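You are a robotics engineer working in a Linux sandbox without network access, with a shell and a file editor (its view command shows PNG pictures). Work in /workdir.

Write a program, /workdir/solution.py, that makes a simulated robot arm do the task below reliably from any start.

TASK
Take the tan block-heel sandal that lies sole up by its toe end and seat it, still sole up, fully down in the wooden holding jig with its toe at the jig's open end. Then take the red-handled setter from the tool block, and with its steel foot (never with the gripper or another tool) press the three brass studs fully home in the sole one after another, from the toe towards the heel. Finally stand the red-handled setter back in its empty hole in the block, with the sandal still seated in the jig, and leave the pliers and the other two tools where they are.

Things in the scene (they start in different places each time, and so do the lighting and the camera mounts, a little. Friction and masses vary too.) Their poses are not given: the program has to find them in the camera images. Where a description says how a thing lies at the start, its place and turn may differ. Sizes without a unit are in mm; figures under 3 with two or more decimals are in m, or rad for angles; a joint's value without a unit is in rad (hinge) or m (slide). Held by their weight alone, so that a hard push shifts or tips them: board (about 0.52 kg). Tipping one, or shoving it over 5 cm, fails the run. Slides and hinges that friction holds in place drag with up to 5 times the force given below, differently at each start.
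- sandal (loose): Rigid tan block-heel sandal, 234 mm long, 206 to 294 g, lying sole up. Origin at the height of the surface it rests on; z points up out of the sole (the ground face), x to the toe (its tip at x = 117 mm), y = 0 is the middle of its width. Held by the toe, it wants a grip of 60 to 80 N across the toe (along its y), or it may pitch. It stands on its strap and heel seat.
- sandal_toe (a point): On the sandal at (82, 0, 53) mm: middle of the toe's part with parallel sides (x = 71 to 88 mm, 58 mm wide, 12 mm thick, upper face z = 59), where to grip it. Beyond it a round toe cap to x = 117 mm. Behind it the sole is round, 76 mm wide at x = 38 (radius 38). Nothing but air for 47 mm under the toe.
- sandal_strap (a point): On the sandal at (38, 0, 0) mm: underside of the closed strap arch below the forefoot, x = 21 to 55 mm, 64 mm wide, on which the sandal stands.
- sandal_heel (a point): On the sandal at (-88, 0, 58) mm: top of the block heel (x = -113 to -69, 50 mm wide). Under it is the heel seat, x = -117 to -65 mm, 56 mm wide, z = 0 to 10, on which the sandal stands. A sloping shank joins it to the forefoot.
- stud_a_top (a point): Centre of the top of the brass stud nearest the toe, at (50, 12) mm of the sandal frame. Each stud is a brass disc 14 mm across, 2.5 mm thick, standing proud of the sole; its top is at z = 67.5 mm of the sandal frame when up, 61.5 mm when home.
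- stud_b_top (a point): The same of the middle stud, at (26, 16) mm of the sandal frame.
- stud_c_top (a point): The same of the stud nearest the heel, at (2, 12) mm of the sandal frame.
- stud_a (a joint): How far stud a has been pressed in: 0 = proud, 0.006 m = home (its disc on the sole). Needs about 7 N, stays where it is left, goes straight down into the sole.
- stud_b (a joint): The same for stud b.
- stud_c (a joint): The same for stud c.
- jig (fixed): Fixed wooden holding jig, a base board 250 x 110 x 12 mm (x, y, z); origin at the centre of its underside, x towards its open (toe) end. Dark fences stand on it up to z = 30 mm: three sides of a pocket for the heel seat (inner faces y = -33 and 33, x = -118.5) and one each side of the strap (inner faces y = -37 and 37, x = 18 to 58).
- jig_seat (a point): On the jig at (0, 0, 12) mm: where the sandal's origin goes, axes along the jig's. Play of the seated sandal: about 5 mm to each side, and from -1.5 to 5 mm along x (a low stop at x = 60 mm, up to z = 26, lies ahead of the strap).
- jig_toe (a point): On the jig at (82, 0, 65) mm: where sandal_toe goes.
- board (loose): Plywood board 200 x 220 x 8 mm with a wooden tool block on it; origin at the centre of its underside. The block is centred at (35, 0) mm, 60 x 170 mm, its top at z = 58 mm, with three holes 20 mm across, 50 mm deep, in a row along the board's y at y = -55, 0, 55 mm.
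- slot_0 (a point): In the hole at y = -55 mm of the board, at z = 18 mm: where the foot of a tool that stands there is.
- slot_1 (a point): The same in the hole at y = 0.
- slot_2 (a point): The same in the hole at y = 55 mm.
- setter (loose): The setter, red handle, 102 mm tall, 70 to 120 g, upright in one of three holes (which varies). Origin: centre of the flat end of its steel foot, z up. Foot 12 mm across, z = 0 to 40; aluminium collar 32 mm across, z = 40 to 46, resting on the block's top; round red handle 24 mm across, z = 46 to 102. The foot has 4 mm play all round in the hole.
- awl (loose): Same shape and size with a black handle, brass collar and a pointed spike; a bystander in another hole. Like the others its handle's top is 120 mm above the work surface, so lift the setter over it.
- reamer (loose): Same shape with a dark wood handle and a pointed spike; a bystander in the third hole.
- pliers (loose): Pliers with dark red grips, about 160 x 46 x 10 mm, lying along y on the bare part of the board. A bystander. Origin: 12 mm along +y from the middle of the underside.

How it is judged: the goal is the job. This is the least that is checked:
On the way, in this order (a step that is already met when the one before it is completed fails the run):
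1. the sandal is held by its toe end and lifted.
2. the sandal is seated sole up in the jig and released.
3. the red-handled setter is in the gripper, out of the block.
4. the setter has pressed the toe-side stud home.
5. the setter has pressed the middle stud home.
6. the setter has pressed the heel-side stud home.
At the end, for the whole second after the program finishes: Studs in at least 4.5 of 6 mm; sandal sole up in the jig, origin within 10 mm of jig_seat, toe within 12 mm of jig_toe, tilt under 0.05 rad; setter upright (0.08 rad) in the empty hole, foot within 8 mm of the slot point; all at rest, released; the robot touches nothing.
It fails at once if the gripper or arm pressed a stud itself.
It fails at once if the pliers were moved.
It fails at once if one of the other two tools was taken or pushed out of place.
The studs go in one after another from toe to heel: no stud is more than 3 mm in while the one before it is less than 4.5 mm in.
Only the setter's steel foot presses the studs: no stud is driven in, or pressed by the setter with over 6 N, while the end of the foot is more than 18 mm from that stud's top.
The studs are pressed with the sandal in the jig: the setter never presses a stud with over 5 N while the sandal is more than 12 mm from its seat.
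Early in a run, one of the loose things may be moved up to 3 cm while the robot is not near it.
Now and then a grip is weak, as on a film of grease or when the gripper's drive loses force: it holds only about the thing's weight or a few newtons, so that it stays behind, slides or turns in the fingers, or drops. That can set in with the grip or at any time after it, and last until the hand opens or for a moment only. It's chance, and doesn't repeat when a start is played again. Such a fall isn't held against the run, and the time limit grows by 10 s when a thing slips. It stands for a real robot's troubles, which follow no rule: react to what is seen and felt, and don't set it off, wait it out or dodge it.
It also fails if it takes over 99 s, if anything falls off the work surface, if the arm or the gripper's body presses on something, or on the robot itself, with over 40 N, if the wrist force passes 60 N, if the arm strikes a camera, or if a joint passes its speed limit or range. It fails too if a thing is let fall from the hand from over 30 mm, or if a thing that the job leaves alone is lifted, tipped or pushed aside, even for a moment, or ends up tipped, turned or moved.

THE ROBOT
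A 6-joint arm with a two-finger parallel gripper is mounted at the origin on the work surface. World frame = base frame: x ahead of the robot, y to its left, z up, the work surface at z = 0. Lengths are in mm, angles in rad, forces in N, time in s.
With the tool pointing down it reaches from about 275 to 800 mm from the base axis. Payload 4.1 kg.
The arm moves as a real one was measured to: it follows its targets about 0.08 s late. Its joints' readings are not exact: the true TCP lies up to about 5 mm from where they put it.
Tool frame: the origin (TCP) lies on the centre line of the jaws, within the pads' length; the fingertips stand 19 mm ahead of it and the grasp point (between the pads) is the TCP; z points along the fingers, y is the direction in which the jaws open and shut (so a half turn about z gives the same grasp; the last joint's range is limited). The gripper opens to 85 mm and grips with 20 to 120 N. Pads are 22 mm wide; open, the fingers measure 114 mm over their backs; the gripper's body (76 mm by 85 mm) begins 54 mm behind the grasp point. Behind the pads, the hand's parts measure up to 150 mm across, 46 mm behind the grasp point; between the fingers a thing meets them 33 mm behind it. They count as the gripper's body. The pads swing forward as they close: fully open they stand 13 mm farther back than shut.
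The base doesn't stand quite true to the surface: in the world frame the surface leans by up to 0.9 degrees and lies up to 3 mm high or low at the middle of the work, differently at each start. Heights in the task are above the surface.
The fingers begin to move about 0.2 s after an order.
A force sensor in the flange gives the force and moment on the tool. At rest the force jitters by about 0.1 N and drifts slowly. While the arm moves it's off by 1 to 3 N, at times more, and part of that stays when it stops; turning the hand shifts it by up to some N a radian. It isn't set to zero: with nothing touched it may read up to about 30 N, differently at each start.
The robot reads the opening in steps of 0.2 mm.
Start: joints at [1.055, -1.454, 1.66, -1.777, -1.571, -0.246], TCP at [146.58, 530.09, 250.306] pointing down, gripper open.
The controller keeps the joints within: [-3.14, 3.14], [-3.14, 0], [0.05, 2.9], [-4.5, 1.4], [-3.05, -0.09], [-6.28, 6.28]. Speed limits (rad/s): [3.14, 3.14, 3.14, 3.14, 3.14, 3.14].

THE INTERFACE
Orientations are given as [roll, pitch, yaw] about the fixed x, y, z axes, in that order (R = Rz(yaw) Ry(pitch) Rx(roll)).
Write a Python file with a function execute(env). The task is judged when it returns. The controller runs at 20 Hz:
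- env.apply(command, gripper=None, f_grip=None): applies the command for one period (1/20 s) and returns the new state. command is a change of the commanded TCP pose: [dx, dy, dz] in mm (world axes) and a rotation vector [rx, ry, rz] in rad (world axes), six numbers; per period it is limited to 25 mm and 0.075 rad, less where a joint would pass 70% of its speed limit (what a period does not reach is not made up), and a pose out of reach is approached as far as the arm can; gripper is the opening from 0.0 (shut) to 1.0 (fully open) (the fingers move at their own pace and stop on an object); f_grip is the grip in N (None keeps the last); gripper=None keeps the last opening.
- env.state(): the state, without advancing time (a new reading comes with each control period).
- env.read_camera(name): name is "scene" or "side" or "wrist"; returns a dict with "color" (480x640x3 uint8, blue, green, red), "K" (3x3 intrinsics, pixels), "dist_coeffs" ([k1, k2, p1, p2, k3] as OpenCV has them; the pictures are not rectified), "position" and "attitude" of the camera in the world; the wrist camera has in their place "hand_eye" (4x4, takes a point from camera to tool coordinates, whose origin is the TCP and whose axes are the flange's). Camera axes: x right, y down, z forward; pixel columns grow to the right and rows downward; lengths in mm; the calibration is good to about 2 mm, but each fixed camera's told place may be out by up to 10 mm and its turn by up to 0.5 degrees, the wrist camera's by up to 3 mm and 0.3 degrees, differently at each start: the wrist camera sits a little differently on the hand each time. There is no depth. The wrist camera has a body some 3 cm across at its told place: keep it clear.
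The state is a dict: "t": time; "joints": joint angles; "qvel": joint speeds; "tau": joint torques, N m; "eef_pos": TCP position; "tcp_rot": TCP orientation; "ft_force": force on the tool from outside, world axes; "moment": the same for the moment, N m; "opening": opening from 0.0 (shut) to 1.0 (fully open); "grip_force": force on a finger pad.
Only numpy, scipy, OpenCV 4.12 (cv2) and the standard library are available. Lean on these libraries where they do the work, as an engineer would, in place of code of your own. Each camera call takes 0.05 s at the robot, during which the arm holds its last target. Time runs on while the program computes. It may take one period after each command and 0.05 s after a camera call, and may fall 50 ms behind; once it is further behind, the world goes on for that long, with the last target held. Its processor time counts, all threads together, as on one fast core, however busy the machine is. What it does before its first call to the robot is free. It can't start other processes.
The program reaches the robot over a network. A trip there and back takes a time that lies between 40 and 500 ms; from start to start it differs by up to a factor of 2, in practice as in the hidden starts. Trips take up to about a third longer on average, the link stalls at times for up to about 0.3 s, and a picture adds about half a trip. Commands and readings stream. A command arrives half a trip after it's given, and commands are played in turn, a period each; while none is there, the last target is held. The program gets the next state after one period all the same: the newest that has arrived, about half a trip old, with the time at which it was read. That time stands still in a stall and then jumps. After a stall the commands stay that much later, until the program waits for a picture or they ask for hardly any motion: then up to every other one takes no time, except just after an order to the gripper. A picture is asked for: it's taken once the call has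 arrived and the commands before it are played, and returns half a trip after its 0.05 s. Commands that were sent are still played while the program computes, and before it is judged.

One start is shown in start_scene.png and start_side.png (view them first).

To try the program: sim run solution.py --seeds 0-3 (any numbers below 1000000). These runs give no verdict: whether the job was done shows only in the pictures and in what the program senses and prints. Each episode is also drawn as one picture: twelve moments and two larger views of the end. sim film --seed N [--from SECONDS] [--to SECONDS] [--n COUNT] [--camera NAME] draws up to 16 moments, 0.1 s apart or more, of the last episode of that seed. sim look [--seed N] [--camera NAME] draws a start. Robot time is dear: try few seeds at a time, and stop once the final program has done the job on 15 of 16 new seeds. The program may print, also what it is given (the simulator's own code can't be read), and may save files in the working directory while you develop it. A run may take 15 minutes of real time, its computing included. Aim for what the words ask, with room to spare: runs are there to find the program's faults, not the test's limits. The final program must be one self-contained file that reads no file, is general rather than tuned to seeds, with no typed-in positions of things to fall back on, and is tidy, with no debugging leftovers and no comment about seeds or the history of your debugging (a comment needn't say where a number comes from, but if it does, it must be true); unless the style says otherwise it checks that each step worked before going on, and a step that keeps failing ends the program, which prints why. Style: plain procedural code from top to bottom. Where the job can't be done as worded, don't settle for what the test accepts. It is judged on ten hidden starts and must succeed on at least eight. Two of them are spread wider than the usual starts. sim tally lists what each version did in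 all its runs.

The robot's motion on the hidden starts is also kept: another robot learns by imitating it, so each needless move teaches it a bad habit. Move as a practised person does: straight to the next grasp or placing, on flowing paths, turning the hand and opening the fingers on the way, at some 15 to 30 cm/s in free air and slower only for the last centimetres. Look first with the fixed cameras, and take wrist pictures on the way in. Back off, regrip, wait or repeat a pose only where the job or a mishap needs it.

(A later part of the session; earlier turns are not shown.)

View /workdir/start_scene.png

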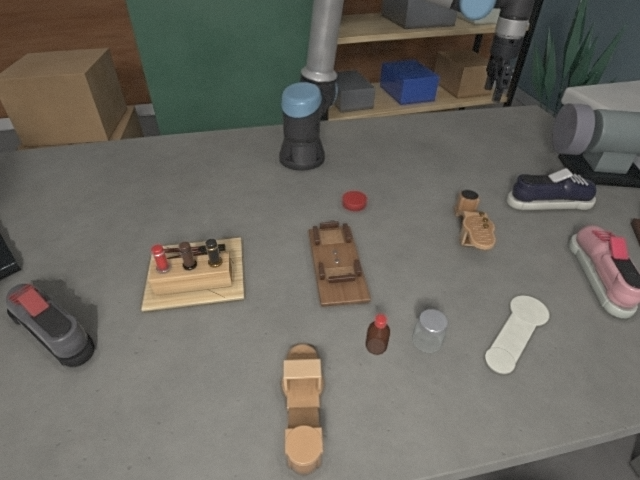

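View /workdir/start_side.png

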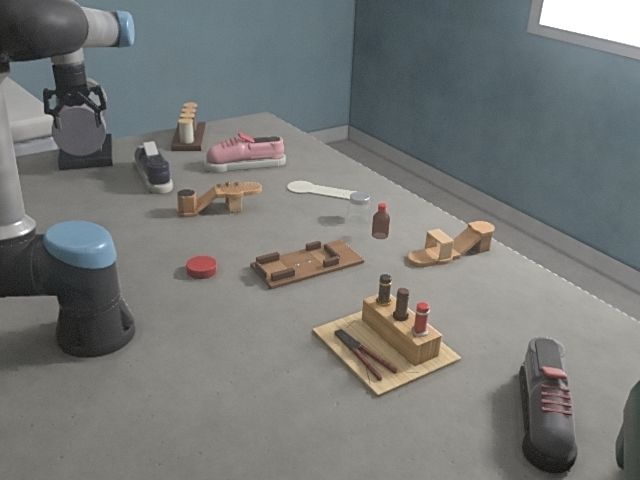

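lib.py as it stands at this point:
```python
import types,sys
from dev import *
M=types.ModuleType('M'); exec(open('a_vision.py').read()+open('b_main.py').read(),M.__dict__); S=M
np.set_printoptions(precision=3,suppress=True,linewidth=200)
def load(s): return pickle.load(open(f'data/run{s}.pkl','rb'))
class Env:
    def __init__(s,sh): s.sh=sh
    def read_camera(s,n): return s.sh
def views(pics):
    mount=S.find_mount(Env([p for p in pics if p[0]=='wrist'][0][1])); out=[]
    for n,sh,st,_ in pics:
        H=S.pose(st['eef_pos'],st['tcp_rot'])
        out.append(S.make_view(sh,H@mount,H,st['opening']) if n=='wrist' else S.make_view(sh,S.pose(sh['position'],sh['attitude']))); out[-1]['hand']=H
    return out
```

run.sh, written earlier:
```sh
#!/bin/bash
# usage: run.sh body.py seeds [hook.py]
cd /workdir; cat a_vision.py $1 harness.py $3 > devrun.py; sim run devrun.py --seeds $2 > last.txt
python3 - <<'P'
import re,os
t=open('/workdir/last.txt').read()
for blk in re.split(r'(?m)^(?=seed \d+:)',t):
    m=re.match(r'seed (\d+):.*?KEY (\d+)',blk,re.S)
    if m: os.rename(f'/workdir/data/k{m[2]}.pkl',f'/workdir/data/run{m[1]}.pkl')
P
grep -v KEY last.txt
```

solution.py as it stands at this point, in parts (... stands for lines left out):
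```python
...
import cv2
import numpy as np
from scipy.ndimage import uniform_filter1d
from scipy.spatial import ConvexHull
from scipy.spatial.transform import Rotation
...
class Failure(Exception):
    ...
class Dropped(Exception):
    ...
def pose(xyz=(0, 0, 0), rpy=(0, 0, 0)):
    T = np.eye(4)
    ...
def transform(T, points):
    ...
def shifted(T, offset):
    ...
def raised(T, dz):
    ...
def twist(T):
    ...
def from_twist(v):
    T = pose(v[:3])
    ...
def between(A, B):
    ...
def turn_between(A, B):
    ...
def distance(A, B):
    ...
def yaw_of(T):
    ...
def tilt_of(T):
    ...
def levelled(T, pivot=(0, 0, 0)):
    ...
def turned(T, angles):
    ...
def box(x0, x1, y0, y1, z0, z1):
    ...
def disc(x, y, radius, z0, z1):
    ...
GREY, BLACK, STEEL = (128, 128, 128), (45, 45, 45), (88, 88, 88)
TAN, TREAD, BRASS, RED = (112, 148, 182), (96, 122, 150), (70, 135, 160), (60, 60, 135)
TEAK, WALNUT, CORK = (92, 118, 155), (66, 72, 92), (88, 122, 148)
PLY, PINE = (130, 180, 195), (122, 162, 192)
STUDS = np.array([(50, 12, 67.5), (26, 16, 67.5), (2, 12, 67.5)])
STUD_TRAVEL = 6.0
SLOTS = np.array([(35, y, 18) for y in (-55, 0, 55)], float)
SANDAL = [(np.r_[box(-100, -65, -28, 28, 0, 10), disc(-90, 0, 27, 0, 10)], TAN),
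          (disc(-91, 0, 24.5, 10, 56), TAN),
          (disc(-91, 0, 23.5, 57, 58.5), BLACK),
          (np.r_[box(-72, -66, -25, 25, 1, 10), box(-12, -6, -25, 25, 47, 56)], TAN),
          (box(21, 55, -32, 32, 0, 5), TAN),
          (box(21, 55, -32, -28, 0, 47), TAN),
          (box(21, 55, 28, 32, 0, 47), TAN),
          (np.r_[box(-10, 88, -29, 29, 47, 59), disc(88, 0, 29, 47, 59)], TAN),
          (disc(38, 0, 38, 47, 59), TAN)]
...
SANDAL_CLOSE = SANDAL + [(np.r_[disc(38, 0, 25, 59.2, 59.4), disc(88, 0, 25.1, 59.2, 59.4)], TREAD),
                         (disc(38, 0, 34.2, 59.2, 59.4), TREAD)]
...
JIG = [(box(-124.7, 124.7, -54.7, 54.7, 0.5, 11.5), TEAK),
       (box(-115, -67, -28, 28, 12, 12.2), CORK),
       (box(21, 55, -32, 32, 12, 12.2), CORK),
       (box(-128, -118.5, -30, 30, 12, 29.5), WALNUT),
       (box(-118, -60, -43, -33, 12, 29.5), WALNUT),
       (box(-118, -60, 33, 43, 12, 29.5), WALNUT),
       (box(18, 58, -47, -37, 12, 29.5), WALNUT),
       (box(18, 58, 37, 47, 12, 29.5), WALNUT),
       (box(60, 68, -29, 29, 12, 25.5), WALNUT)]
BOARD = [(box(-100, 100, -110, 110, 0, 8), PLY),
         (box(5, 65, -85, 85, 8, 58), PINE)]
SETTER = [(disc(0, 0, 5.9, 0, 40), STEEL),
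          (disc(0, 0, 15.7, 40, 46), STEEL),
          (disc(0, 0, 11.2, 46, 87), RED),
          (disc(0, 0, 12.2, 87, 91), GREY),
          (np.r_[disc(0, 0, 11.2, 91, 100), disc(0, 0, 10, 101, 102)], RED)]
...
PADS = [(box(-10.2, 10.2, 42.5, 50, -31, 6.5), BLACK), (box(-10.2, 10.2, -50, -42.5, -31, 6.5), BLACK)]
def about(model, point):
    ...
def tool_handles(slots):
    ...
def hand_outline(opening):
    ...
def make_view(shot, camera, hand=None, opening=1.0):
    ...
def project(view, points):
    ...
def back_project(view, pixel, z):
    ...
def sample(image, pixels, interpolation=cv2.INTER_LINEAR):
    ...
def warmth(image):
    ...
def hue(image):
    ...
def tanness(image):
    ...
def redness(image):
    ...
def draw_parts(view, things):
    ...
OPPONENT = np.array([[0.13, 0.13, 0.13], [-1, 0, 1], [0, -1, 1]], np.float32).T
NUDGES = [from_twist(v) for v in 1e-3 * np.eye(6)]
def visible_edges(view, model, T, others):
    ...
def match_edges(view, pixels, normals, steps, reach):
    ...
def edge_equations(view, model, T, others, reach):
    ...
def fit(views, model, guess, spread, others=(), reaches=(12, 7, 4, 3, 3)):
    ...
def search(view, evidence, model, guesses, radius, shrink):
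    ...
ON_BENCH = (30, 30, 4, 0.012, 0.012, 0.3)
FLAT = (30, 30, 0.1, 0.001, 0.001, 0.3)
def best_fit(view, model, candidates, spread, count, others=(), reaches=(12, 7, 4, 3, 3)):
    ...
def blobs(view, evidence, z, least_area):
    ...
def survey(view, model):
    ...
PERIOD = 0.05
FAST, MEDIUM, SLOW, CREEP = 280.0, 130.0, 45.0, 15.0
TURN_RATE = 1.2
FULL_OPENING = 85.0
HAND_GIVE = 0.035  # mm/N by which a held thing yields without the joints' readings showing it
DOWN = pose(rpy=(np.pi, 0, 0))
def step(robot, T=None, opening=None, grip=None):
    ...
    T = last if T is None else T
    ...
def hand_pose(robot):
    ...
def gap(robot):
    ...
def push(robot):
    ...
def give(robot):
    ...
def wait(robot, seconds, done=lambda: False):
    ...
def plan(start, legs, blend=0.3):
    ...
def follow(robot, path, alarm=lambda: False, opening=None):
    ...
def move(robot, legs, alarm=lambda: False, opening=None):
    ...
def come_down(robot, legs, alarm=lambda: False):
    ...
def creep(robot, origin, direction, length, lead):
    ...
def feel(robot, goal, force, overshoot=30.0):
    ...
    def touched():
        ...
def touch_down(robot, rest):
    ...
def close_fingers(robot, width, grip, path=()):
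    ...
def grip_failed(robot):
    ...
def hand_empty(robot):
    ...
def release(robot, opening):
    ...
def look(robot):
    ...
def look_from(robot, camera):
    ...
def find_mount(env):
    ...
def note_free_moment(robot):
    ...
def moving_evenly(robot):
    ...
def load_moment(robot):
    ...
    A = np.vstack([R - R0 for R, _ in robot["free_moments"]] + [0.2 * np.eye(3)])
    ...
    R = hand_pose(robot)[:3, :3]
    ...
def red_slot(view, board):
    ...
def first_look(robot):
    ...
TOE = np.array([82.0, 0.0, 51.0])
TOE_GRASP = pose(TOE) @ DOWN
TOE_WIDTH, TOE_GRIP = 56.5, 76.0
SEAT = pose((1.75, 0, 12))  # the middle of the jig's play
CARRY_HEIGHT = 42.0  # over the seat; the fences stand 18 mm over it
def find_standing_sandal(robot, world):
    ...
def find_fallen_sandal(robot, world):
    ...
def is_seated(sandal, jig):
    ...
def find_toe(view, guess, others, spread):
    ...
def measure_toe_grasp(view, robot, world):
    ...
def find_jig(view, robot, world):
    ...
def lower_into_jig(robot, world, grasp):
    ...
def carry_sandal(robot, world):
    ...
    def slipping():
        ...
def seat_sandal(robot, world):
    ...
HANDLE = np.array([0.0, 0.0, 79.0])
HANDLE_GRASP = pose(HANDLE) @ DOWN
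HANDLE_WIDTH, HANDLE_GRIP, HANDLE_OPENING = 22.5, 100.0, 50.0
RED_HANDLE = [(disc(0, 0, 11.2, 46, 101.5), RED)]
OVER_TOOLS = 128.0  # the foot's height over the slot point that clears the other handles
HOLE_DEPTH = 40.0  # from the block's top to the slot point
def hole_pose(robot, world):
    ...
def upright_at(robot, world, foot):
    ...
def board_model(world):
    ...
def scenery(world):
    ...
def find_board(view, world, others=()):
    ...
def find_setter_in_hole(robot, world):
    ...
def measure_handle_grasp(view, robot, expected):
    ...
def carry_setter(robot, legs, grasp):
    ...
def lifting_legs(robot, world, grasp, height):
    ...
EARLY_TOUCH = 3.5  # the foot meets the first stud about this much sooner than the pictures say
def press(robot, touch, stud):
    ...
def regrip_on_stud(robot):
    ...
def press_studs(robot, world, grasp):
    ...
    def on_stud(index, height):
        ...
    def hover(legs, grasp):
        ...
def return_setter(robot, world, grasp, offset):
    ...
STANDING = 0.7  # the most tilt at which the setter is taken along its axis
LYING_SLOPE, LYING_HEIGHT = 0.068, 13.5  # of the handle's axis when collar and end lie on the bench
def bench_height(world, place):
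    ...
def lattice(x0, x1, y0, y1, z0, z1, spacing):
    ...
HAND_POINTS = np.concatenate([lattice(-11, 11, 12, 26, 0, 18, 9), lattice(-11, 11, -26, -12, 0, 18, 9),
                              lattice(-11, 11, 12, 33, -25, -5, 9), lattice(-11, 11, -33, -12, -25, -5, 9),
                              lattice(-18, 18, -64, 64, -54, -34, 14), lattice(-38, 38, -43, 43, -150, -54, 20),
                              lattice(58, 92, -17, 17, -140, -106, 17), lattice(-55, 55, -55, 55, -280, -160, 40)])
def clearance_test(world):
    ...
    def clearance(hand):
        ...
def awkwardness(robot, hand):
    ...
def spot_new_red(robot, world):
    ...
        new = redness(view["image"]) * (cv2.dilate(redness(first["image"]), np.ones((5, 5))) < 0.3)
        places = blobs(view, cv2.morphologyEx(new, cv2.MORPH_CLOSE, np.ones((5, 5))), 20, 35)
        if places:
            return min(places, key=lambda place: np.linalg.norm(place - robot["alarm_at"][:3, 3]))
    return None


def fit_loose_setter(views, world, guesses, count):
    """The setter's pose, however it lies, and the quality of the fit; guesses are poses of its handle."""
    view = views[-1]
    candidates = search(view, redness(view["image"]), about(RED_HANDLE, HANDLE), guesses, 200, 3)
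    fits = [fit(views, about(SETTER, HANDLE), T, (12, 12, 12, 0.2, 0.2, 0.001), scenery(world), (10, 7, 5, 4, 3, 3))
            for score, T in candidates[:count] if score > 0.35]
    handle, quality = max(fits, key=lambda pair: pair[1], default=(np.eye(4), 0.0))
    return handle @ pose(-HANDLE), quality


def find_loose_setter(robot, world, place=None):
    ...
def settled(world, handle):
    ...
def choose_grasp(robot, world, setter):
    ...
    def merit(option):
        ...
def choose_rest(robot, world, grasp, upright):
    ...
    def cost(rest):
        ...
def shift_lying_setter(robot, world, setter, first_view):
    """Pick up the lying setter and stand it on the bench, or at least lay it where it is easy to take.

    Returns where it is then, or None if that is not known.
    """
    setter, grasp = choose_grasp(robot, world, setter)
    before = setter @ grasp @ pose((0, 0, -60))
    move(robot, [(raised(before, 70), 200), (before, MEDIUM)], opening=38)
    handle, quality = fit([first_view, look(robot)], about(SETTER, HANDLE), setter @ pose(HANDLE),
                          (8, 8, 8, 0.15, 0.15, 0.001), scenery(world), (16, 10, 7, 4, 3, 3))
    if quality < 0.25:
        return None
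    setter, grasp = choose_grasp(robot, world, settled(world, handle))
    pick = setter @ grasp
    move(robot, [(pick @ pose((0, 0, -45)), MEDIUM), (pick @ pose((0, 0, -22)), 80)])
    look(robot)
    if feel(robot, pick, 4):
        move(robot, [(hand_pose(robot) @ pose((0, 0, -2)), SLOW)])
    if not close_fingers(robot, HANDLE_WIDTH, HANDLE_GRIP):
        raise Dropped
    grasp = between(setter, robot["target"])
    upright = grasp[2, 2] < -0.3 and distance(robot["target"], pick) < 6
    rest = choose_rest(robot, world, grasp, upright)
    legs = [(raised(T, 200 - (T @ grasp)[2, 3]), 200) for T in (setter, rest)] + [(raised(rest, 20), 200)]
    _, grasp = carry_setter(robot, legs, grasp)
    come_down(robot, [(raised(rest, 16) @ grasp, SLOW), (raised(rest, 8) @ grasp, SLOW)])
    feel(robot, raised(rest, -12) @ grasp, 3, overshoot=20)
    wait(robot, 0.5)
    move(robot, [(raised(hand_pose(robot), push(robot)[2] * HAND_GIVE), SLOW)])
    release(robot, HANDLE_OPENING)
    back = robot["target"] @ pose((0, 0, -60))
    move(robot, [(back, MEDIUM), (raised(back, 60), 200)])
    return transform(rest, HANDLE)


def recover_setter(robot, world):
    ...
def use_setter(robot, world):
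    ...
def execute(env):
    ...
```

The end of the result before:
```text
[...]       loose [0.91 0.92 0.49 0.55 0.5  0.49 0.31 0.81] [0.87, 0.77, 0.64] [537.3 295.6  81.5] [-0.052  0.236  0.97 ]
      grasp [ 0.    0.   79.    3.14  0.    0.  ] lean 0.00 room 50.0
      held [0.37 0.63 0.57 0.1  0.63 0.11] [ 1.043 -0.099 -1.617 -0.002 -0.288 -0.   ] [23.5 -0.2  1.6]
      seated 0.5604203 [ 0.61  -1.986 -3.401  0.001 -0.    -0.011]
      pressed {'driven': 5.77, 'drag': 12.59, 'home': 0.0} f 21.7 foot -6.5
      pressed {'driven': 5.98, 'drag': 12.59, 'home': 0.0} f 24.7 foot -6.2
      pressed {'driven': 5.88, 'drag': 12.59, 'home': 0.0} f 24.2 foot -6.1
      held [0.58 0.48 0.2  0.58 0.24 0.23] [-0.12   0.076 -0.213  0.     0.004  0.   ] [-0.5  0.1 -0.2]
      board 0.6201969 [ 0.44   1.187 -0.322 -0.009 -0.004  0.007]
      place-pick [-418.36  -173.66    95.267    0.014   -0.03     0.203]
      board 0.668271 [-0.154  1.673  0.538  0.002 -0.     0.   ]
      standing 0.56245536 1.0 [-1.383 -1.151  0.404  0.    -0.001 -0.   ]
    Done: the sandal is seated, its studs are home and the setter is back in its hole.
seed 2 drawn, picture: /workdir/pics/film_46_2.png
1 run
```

```bash
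cd /workdir; cat > t23.py <<'E'
from lib import *
ims=[]
for s in (6,2):
    pics,log,fits=load(s); V=views(pics)
    model=S.about(S.SETTER,S.HANDLE)
    f=max([f for f in fits if len(f[3])==5],key=lambda f:f[7]); i=f[0]; print(i,pics[i][2]['t'],V[i]['hand'][:3,3],V[i]['camera'][:3,3])
    for g in fits:
        if g[0]==i: print(round(g[7],2),g[4][:3,3],g[4][:3,2],g[6][:3,3],g[6][:3,2])
    c=S.project(V[i],f[6][:3,3]).astype(int)
    for T in (f[6],S.pose(f[6][:3,3])):
        im=overlay(S,V[i],[(model,T)]); ims.append(cv2.resize(im[max(c[1]-90,0):c[1]+90,c[0]-120:c[0]+120],(640,480)))
    ims.append(pics[i][1]['color'])
sheet(ims,3,'v.png')
E
python3 t23.py
```

View /workdir/v.png

```text
  mount [-1.23  2.33 -3.5 ] 0.9722222
14 33.6 [387.255 189.841 200.178] [403.077 114.143 318.685]
0.9 [390.166 179.251  79.052] [-0.    -0.296  0.955] [389.333 179.061  82.194] [ 0.067 -0.242  0.968]
0.52 [389.333 179.061  82.194] [0. 0. 1.] [390.351 176.353  76.459] [-0. -0.  1.]
0.88 [388.454 178.949  79.052] [ 0.209 -0.209  0.955] [389.5   179.092  81.837] [ 0.059 -0.239  0.969]
0.51 [389.5   179.092  81.837] [0. 0. 1.] [390.347 176.388  76.397] [-0. -0.  1.]
0.51 [391.382 172.405  82.   ] [0. 0. 1.] [390.374 176.018  77.846] [-0.003 -0.013  1.   ]
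0.51 [390.374 176.018  77.846] [0. 0. 1.] [390.3   176.581  75.615] [-0. -0.  1.]
0.41 [393.735 164.842 121.052] [-0.    -0.296  0.955] [390.83  173.     90.895] [ 0.019 -0.089  0.996]
0.45 [390.83  173.     90.895] [0. 0. 1.] [390.551 175.234  80.022] [-0.001 -0.001  1.   ]
0.45 [393.916 178.108  79.052] [-0.209 -0.209  0.955] [393.228 180.62   78.592] [-0.17  -0.266  0.949]
0.53 [393.228 180.62   78.592] [0. 0. 1.] [390.284 176.705  75.342] [-0. -0.  1.]
0.4 [385.683 174.802  79.052] [0.296 0.    0.955] [386.727 175.293  75.353] [0.199 0.087 0.976]
0.52 [386.727 175.293  75.353] [0. 0. 1.] [390.199 176.91   74.63 ] [-0. -0.  1.]
0.34 [390.191 190.359  66.48 ] [-0.    -0.644  0.765] [390.118 189.54   73.596] [-0.031 -0.666  0.745]
0.32 [385.065 187.451  66.48 ] [ 0.322 -0.558  0.765] [384.98  187.989  74.465] [ 0.297 -0.59   0.751]
  mount [-3.31  1.85 -1.26] 1.0
14 34.8583 [537.536 285.164 199.839] [522.507 360.336 322.339]
0.91 [536.094 294.457  79.052] [0.    0.296 0.955] [537.384 295.66   81.469] [-0.052  0.235  0.971]
0.51 [537.384 295.66   81.469] [0. 0. 1.] [536.442 299.38   78.825] [ 0. -0.  1.]
0.92 [537.845 294.754  79.052] [-0.209  0.209  0.955] [537.34  295.639  81.493] [-0.052  0.236  0.97 ]
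0.51 [537.34  295.639  81.493] [0. 0. 1.] [536.45  299.384  78.827] [ 0. -0.  1.]
0.4 [532.41  310.118 121.052] [0.    0.296 0.955] [535.27  303.76   95.763] [-0.011  0.069  0.998]
0.49 [535.27  303.76   95.763] [0. 0. 1.] [536.069 301.3    84.738] [-0.     0.001  1.   ]
0.55 [536.939 300.042  82.   ] [0. 0. 1.] [536.626 298.724  76.135] [ 0.007 -0.015  1.   ]
0.5 [536.626 298.724  76.135] [0. 0. 1.] [536.517 299.033  77.635] [ 0. -0.  1.]
0.46 [534.037 295.965  79.052] [0.209 0.209 0.955] [534.626 294.232  78.102] [0.117 0.254 0.96 ]
0.5 [534.626 294.232  78.102] [0. 0. 1.] [536.527 299.071  77.823] [ 0. -0.  1.]
0.4 [540.699 298.961  79.052] [-0.296  0.     0.955] [542.546 297.878  74.48 ] [-0.338 -0.024  0.941]
0.49 [542.546 297.878  74.48 ] [0. 0. 1.] [536.632 298.767  76.759] [ 0. -0.  1.]
0.31 [543.127 286.091  66.48 ] [-0.322  0.558  0.765] [543.203 285.528  73.175] [-0.362  0.626  0.69 ]
0.81 [535.822 307.592 121.052] [-0.209  0.209  0.955] [536.967 297.529  88.647] [-0.056  0.246  0.968]
0.52 [536.967 297.529  88.647] [0. 0. 1.] [536.31  300.025  80.917] [0. 0. 1.]
```

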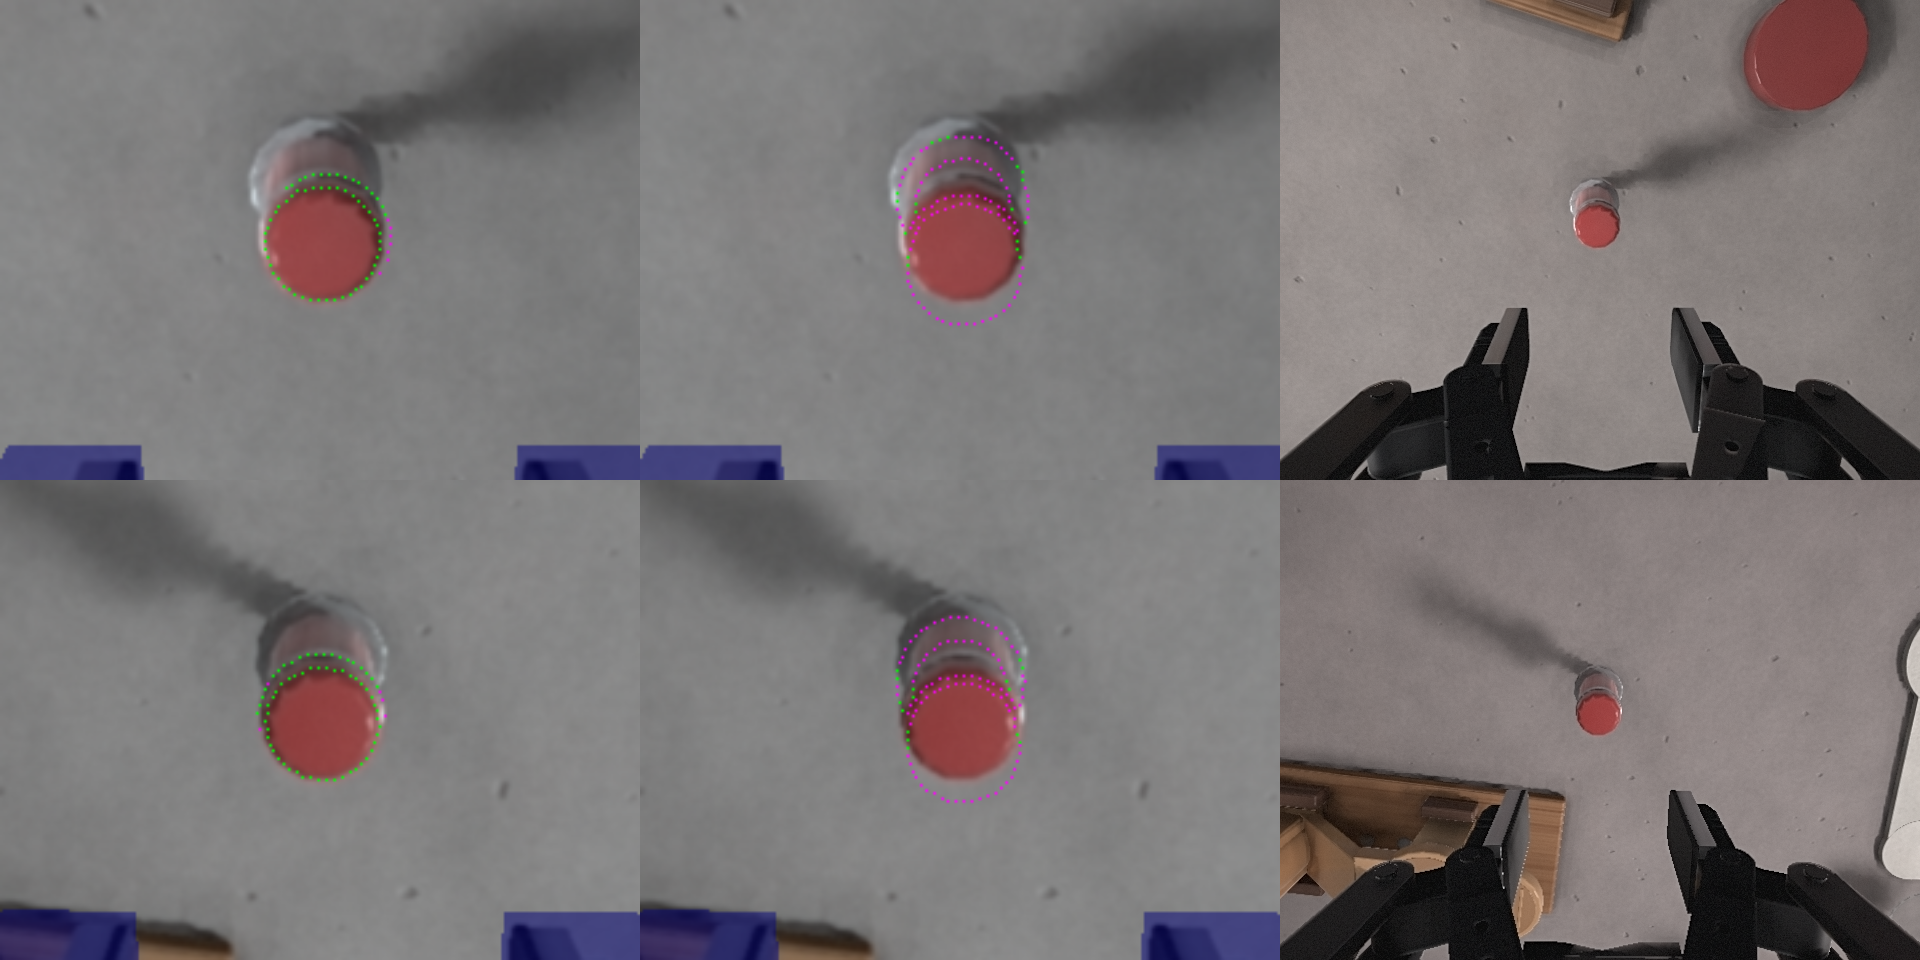

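```bash
cd /workdir; cat > peaks.py <<'E'
import sys
from lib import *
for s in sys.argv[1:]:
    pics,log,fits=load(s); F=np.array([l[2]['ft_force'] for l in log]); F=np.linalg.norm(F-F[0],axis=1); t=np.array([l[2]['t'] for l in log])
    from scipy.signal import find_peaks
    print(s,[(round(float(t[i]),1),round(float(F[i])),log[i][2]['eef_pos'].round().tolist()) for i in find_peaks(F,height=14,distance=15)[0]])
E
python3 peaks.py 2 6
```

```text
2 [(25.2, 46, [395.0, 259.0, 23.0]), (30.7, 21, [536.0, 313.0, 88.0]), (40.6, 24, [457.0, 150.0, 152.0]), (42.1, 25, [433.0, 153.0, 152.0]), (43.6, 24, [409.0, 148.0, 152.0]), (49.1, 21, [531.0, -167.0, 94.0])]
6 [(19.1, 15, [576.0, 147.0, 168.0]), (24.1, 19, [568.0, 110.0, 21.0]), (29.4, 25, [396.0, 173.0, 78.0]), (35.4, 14, [389.0, 179.0, 82.0]), (39.6, 25, [564.0, 16.0, 154.0]), (41.1, 28, [541.0, 22.0, 154.0]), (42.7, 28, [516.0, 20.0, 154.0]), (43.8, 14, [519.0, -102.0, 223.0])]
```

```bash
cd /workdir; python3 show.py t 2 23.2 26 2; python3 show.py t 6 23 25 2
```

```text
23.23 cz 37.24 [400.16 248.03  39.14] [  0.42  -1.91 -12.56] [-0.88 -0.24 -0.04] o 38.1 g 0 
23.32 cz 36.57 [399.80 248.68  38.16] [ -0.10  -1.90 -13.29] [-0.89 -0.23 -0.04] o 38.1 g 0 
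23.43 cz 35.47 [399.44 249.30  37.18] [ -0.00  -2.32 -13.06] [-0.89 -0.24 -0.05] o 38.1 g 0 
23.52 cz 34.72 [399.22 249.81  36.45] [ -0.45  -2.35 -12.64] [-0.89 -0.23 -0.04] o 38.1 g 0 
23.63 cz 33.68 [398.85 250.51  35.37] [ -0.05  -1.96 -13.17] [-0.89 -0.24 -0.03] o 38.1 g 0 
23.73 cz 32.79 [398.56 251.05  34.56] [  0.29  -2.27 -12.91] [-0.89 -0.24 -0.04] o 38.1 g 0 
23.82 cz 31.92 [398.28 251.66  33.65] [ -0.03  -2.55 -12.44] [-0.88 -0.25 -0.04] o 38.1 g 0 
23.93 cz 30.93 [397.97 252.24  32.75] [  0.05  -2.21 -12.85] [-0.89 -0.24 -0.04] o 38.1 g 0 
24.03 cz 30.16 [397.64 252.85  31.84] [  0.10  -1.89 -13.17] [-0.89 -0.24 -0.04] o 38.1 g 0 
24.12 cz 29.22 [397.36 253.40  31.01] [  0.69  -1.92 -12.73] [-0.88 -0.24 -0.04] o 38.1 g 0 
24.23 cz 28.43 [397.07 254.01  30.09] [  0.88  -1.88 -12.67] [-0.89 -0.24 -0.05] o 38.1 g 0 
24.33 cz 27.83 [396.75 254.60  29.18] [  0.13  -2.44 -12.86] [-0.89 -0.24 -0.05] o 38.1 g 0 
24.43 cz 26.68 [396.48 255.13  28.39] [  0.22  -2.38 -13.06] [-0.88 -0.24 -0.05] o 38.1 g 0 
24.52 cz 25.91 [396.29 255.54  27.80] [  0.08  -2.67 -13.15] [-0.88 -0.24 -0.04] o 38.1 g 0 
24.62 cz 25.08 [396.00 256.12  26.90] [  0.48  -2.44 -13.04] [-0.88 -0.25 -0.05] o 38.1 g 0 
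24.73 cz 24.13 [395.65 256.76  25.94] [  0.00  -2.89 -13.46] [-0.89 -0.24 -0.05] o 38.1 g 0 
24.82 cz 23.47 [395.42 257.24  25.21] [ -0.29  -2.34 -13.02] [-0.88 -0.23 -0.05] o 38.1 g 0 
24.93 cz 22.62 [395.10 257.85  24.29] [  0.35  -2.27 -13.12] [-0.89 -0.23 -0.04] o 38.1 g 0 
25.03 cz 21.77 [394.98 258.33  23.54] [-0.18 -7.37 -6.61] [-1.00  0.21  0.27] o 38.1 g 3 
25.13 cz 21.96 [395.09 258.64  23.04] [ -3.74 -17.88  10.48] [-0.91  1.93  1.38] o 38.1 g 12 
25.23 cz 22.78 [395.19 258.84  22.80] [ -8.75 -26.81  25.33] [-0.77  3.96  2.66] o 38.1 g 20 
25.33 cz 23.87 [395.19 258.69  22.95] [ -7.30 -21.82  16.03] [-0.91  3.07  2.11] o 37.9 g 15 
25.43 cz 24.81 [395.12 258.38  23.35] [ -4.16 -11.00  -1.14] [-1.07  1.28  1.00] o 37.9 g 6 
25.52 cz 25.14 [395.09 258.07  23.93] [ -0.09  -2.15 -12.81] [-0.88 -0.24 -0.04] o 38.1 g 0 
25.62 cz 25.15 [395.40 257.56  24.72] [ -0.20  -2.11 -13.15] [-0.89 -0.23 -0.04] o 38.1 g 0 0.0
25.73 cz 25.15 [395.54 257.32  25.12] [ -0.17  -2.20 -13.55] [-0.88 -0.23 -0.05] o 38.1 g 0 
25.83 cz 25.15 [395.55 257.27  25.16] [  0.14  -2.28 -13.46] [-0.89 -0.23 -0.04] o 38.1 g 0 
25.93 cz 25.15 [395.55 257.27  25.17] [  0.32  -2.18 -13.20] [-0.89 -0.24 -0.05] o 36.6 g 0 
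23.00 cz 23.54 [570.06 117.20  24.80] [-9.03  2.70  8.72] [ 1.41  0.16 -0.17] o 38.1 g 0 
23.10 cz 22.86 [569.70 115.91  24.13] [-8.91  2.16  8.14] [ 1.41  0.13 -0.16] o 38.1 g 0 
23.20 cz 22.18 [569.34 114.63  23.45] [-9.04  1.91  8.46] [ 1.40  0.14 -0.15] o 38.1 g 0 
23.30 cz 21.50 [568.97 113.35  22.76] [-9.51  2.08  8.10] [ 1.39  0.15 -0.14] o 38.1 g 0 
23.40 cz 20.83 [568.60 112.06  22.08] [-9.26  2.27  8.39] [ 1.41  0.15 -0.17] o 38.1 g 0 
23.50 cz 20.67 [568.26 110.79  21.41] [-9.88  2.44  7.85] [ 1.41  0.15 -0.16] o 38.1 g 0 
23.60 cz 20.67 [567.91 109.68  20.82] [-9.01  2.18  8.57] [ 1.41  0.14 -0.17] o 38.1 g 0 
23.70 cz 20.67 [567.86 109.41  20.70] [-8.93  2.48  8.75] [ 1.37  0.19 -0.19] o 38.1 g 0 0.0
23.80 cz 20.67 [567.87 109.42  20.71] [-9.00  2.51  8.90] [ 1.37  0.19 -0.19] o 38.1 g 0 
23.90 cz 20.67 [567.84 109.43  20.69] [-8.90  2.36  8.73] [ 1.36  0.18 -0.19] o 38.1 g 0 
24.00 cz 20.67 [567.79 109.43  20.70] [-11.51   3.94  11.28] [ 0.91  0.77 -0.89] o 33.3 g 2 
24.10 cz 20.67 [567.52 109.63  20.90] [-14.92   6.46  15.88] [ 0.31  1.55 -1.90] o 21.9 g 97 
24.20 cz 21.76 [567.51 109.66  20.91] [-14.48   5.58  15.01] [ 0.35  1.44 -1.75] o 21.9 g 97 
24.30 cz 27.59 [567.51 109.67  20.98] [-13.82   5.00  13.40] [ 0.66  1.23 -1.57] o 21.9 g 97 
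24.40 cz 39.85 [567.71 109.46  22.34] [-8.54  1.66  6.74] [ 1.70  0.04 -0.12] o 21.9 g 98 
24.50 cz 57.73 [567.65 109.37  28.52] [-8.86  2.22  5.40] [ 1.77  0.01 -0.16] o 21.9 g 98 
24.60 cz 77.67 [567.66 109.37  41.09] [-8.94  2.76  6.46] [ 1.74  0.03 -0.16] o 21.9 g 98 
24.70 cz 97.67 [567.76 109.40  58.90] [-9.88  1.61  6.12] [ 1.67  0.05 -0.15] o 21.9 g 98 
24.80 cz 117.67 [567.86 109.43  78.77] [-10.34   1.38   6.59] [ 1.64  0.05 -0.15] o 21.9 g 98 
24.90 cz 137.67 [567.89 109.44  98.82] [-8.24  2.85  6.70] [ 1.67  0.06 -0.18] o 21.9 g 98 
25.00 cz 157.66 [567.88 109.44 118.83] [-8.84  1.33  6.19] [ 1.66  0.07 -0.16] o 21.9 g 98
```

```bash
cd /workdir; python3 - <<'E'
s=open('b_main.py').read()
def rep(a,b):
    global s
    assert s.count(a)==1,(s.count(a),a); s=s.replace(a,b)
a=s.index('    if tilt_of(handle) < 0.4:\n'); b=s.index('def fit_loose_setter')
s=s[:a]+'''    if tilt_of(handle) < 0.4:
        top = transform(handle, (0, 0, 23))
        return fit([view], model, pose(top - (0, 0, 23)), (8, 8, 5, 0.005, 0.005, 0.001), others, (7, 4, 3))
    if abs(axis[2]) < 0.3 and place[2] < bench + 25:
        place = back_project(view, project(view, place), bench + LYING_HEIGHT)
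        flat = pose(place, (0, np.pi / 2 + LYING_SLOPE, np.arctan2(axis[1], axis[0])))
        flat, flat_quality = fit([view], model, flat, (0.5, 8, 8, 0.15, 0.002, 0.001), others, (7, 4, 3))
        if flat_quality > 0.85 * quality:
            return flat, max(quality, flat_quality)
    return handle, quality


'''+s[b:]
rep('''(pick @ pose((0, 0, -22)), 80)])''','''(pick @ pose((0, 0, -18)), 80)])''')
rep('''if feel(robot, pick, 4):''','''if feel(robot, pick, 4, overshoot=20):''')
open('b_main.py','w').write(s)
E
cat > t24.py <<'E'
from lib import *
for s in (6,2):
    pics,log,fits=load(s); V=views(pics)
    f=max([f for f in fits if len(f[3])==5],key=lambda f:f[7]); i=f[0]
    o=f[5]; w={'board':o[0][1],'jig':o[1][1],'sandal':o[2][1],'slot':1}
    print(S.fit_loose_setter(V[i],w), S.bench_height(w,f[6][:2,3]))
E
python3 t24.py
cat > hook_weak.tmpl <<'E'
_H={'n':0,'done':False,'p0':None,'g':None}
def _hook(s,c,g,f):
    if g==0.0 and not _H['done'] and f==GRIPF: _H['p0']=s.cmd.copy()
    if _H['p0'] is not None and not _H['done'] and g is None:
        d=np.linalg.norm((s.cmd-_H['p0'])[:2]); dz=s.cmd[2]-_H['p0'][2]; st=s.env.state()
        if COND:
            _H['done']=True; _H['n']=NOPEN; print('HOOK at',s.cmd.round(), st['t']); return c,OPENING,FORCE
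    if _H['n']>0:
        _H['n']-=1
        if g is not None: _H['n']=0
        elif _H['n']==0: return c,0.0,GRIPF
    return c,g,f
E
cat >> mk.sh <<'E'
mkw () { sed "s/GRIPF/$1/g;s|COND|$2|;s/NOPEN/$3/;s|OPENING|$4|;s/FORCE/$5/" hook_weak.tmpl > hook.py; }
E
source mk.sh; mkw 76 "st['grip_force']>30" 999 None 20; ./run.sh b_main.py 16 hook.py; mkw 76 "d>120" 6 62/85 None; ./run.sh b_main.py 17 hook.py
```

```text
  mount [-1.23  2.33 -3.5 ] 0.9722222
  loose [0.48 0.48 0.51 0.37 0.52 0.52 0.34 0.32] [0.87, 0.77, 0.65] [390.2 176.9  74.7] [-0. -0.  1.]
(array([[  1.   ,  -0.   ,  -0.   , 390.268],
       [  0.   ,   1.   ,  -0.   , 176.883],
       [  0.   ,   0.   ,   1.   ,  -4.314],
       [  0.   ,   0.   ,   0.   ,   1.   ]]), np.float32(0.5225062)) -0.06704227610280981
  mount [-3.31  1.85 -1.26] 1.0
  loose [0.52 0.52 0.39 0.5  0.5  0.5  0.31 0.49] [0.87, 0.77, 0.64] [536.4 299.7  79.8] [ 0. -0.  1.]
(array([[  1.   ,  -0.   ,   0.   , 536.344],
       [  0.   ,   1.   ,  -0.   , 299.723],
       [ -0.   ,   0.   ,   1.   ,   0.831],
       [  0.   ,   0.   ,   0.   ,   1.   ]]), np.float32(0.524646)) -1.8131442987405975
seed 16: ran (28.83 s, 0.59 s of it while the program computed)
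  peaks (forces smoothed over 0.04 s; joint_speed as a share of its limit): {'wrist_N': 27.76, 'joint_speed': 0.47}
  printed:
      survey sandal 0.76
      survey jig 0.6
      survey board 0.56
      mount [-2.72  0.95 -2.96] 0.9979408
      sandal 0.7323389 0.5226309895515442 [-15.588 -18.284  -0.582  -0.005  -0.003   0.023]
    HOOK at [582. 293.  51.] 5.1417
      jig 1.0 [-6.07  -2.98   0.546  0.    -0.     0.012]
      toe 0.31754896 [-0.224  0.048 -0.327 -0.     0.007 -0.003] 0.294
      seat push 8.0 dz -0.5
      released 0.40285078 [-0.197 -0.235  2.647 -0.001  0.015  0.004]
      board 0.5921525 [ 1.813 -1.704  2.605 -0.003 -0.004  0.015]
      standing 0.38369954 1.0 [ 0.211  0.726  0.106 -0.    -0.     0.   ]
      held [0.79 0.79 0.78 0.28 0.49 0.25] [ 0.706 -0.07  -0.018 -0.001  0.004  0.   ] [ 0.4 -0.1 -0. ]
      seated 0.53006655 [ 1.787 -0.196 -2.191  0.004  0.    -0.011]
      pressed {'driven': 5.95, 'drag': 13.05, 'home': 0.0} f 24.6 foot -5.4
      pressed {'driven': 5.83, 'drag': 13.05, 'home': 0.0} f 22.7 foot -6.0
      pressed {'driven': 5.91, 'drag': 13.05, 'home': 0.0} f 24.0 foot -6.0
      held [0.7  0.7  0.7  0.31 0.24 0.44] [ 0.715 -0.02   0.037 -0.     0.004 -0.   ] [ 0.4 -0.   0. ]
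      board 0.66926247 [ 0.238  0.319  0.331 -0.002  0.001 -0.005]
      place-pick [ 0.008  0.012  0.102  0.    -0.     0.   ]
      board 0.585196 [-0.444  0.388  0.479 -0.003 -0.002  0.001]
      standing 0.4150217 1.0 [-0.132  0.087  0.074  0.     0.     0.   ]
    Done: the sandal is seated, its studs are home and the setter is back in its hole.
seed 16 drawn, picture: /workdir/pics/film_47_16.png
1 run
seed 17: ran (34.92 s, 0.79 s of it while the program computed)
  peaks (forces smoothed over 0.04 s; joint_speed as a share of its limit): {'wrist_N': 25.48, 'joint_speed': 0.28}
  printed:
      survey sandal 0.68
      survey jig 0.57
      survey board 0.48
      mount [ 0.65  0.9  -3.12] 0.9553533
      sandal 0.86725914 0.6009013056755066 [ 1.389 -3.028  4.646 -0.    -0.006  0.016]
    HOOK at [578. 159. 102.] 5.8
      toe 0.00038598254 [ 0.354  0.003 -0.202  0.     0.003  0.   ] -0.002
    The sandal slipped or is not seated: looking for it again.
      fallen sandal 0.60866916 [ 38.557 224.345  -0.539   0.001  -0.002   0.267]
      jig 0.9997938 [-3.355 -0.113 -1.779  0.     0.     0.008]
      toe 0.5235292 [-1.382 -0.068  1.162  0.002  0.007  0.027] 0.259
      seat push 8.5 dz -3.1
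      released 0.5168305 [-0.991 -1.648  1.743  0.011  0.013  0.027]
      board 0.5773637 [-2.819 -2.121 -1.835  0.013 -0.006  0.   ]
      standing 0.5409297 1.0 [-2.228 -0.769  0.281  0.    -0.001 -0.   ]
      held [0.79 0.79 0.8  0.31 0.8  0.62] [-0.079  0.053  0.213 -0.     0.005  0.   ] [-0.5  0.   0.2]
      seated 0.63062114 [ 0.866  1.51  -2.208  0.008 -0.001  0.019]
      pressed {'driven': 5.78, 'drag': 12.76, 'home': 0.0} f 25.9 foot -4.6
      pressed {'driven': 5.83, 'drag': 13.13, 'home': 0.0} f 24.9 foot -6.1
      pressed {'driven': 5.85, 'drag': 13.25, 'home': 0.0} f 25.4 foot -6.1
      held [0.73 0.73 0.73 0.33 0.74 0.73] [-0.505 -0.026 -0.71  -0.001 -0.001 -0.   ] [-0.4 -0.1 -0.7]
      board 0.6147034 [ 0.566 -0.267  0.447  0.006 -0.003  0.002]
      place-pick [ 0.057 -0.016  0.304 -0.    -0.001 -0.   ]
      board 0.5853822 [-0.496  0.709 -0.029  0.001  0.003 -0.001]
      standing 0.5382409 1.0 [-2.55  -0.425  0.445  0.    -0.001  0.   ]
    Done: the sandal is seated, its studs are home and the setter is back in its hole.
seed 17 drawn, picture: /workdir/pics/film_48_17.png
1 run
```

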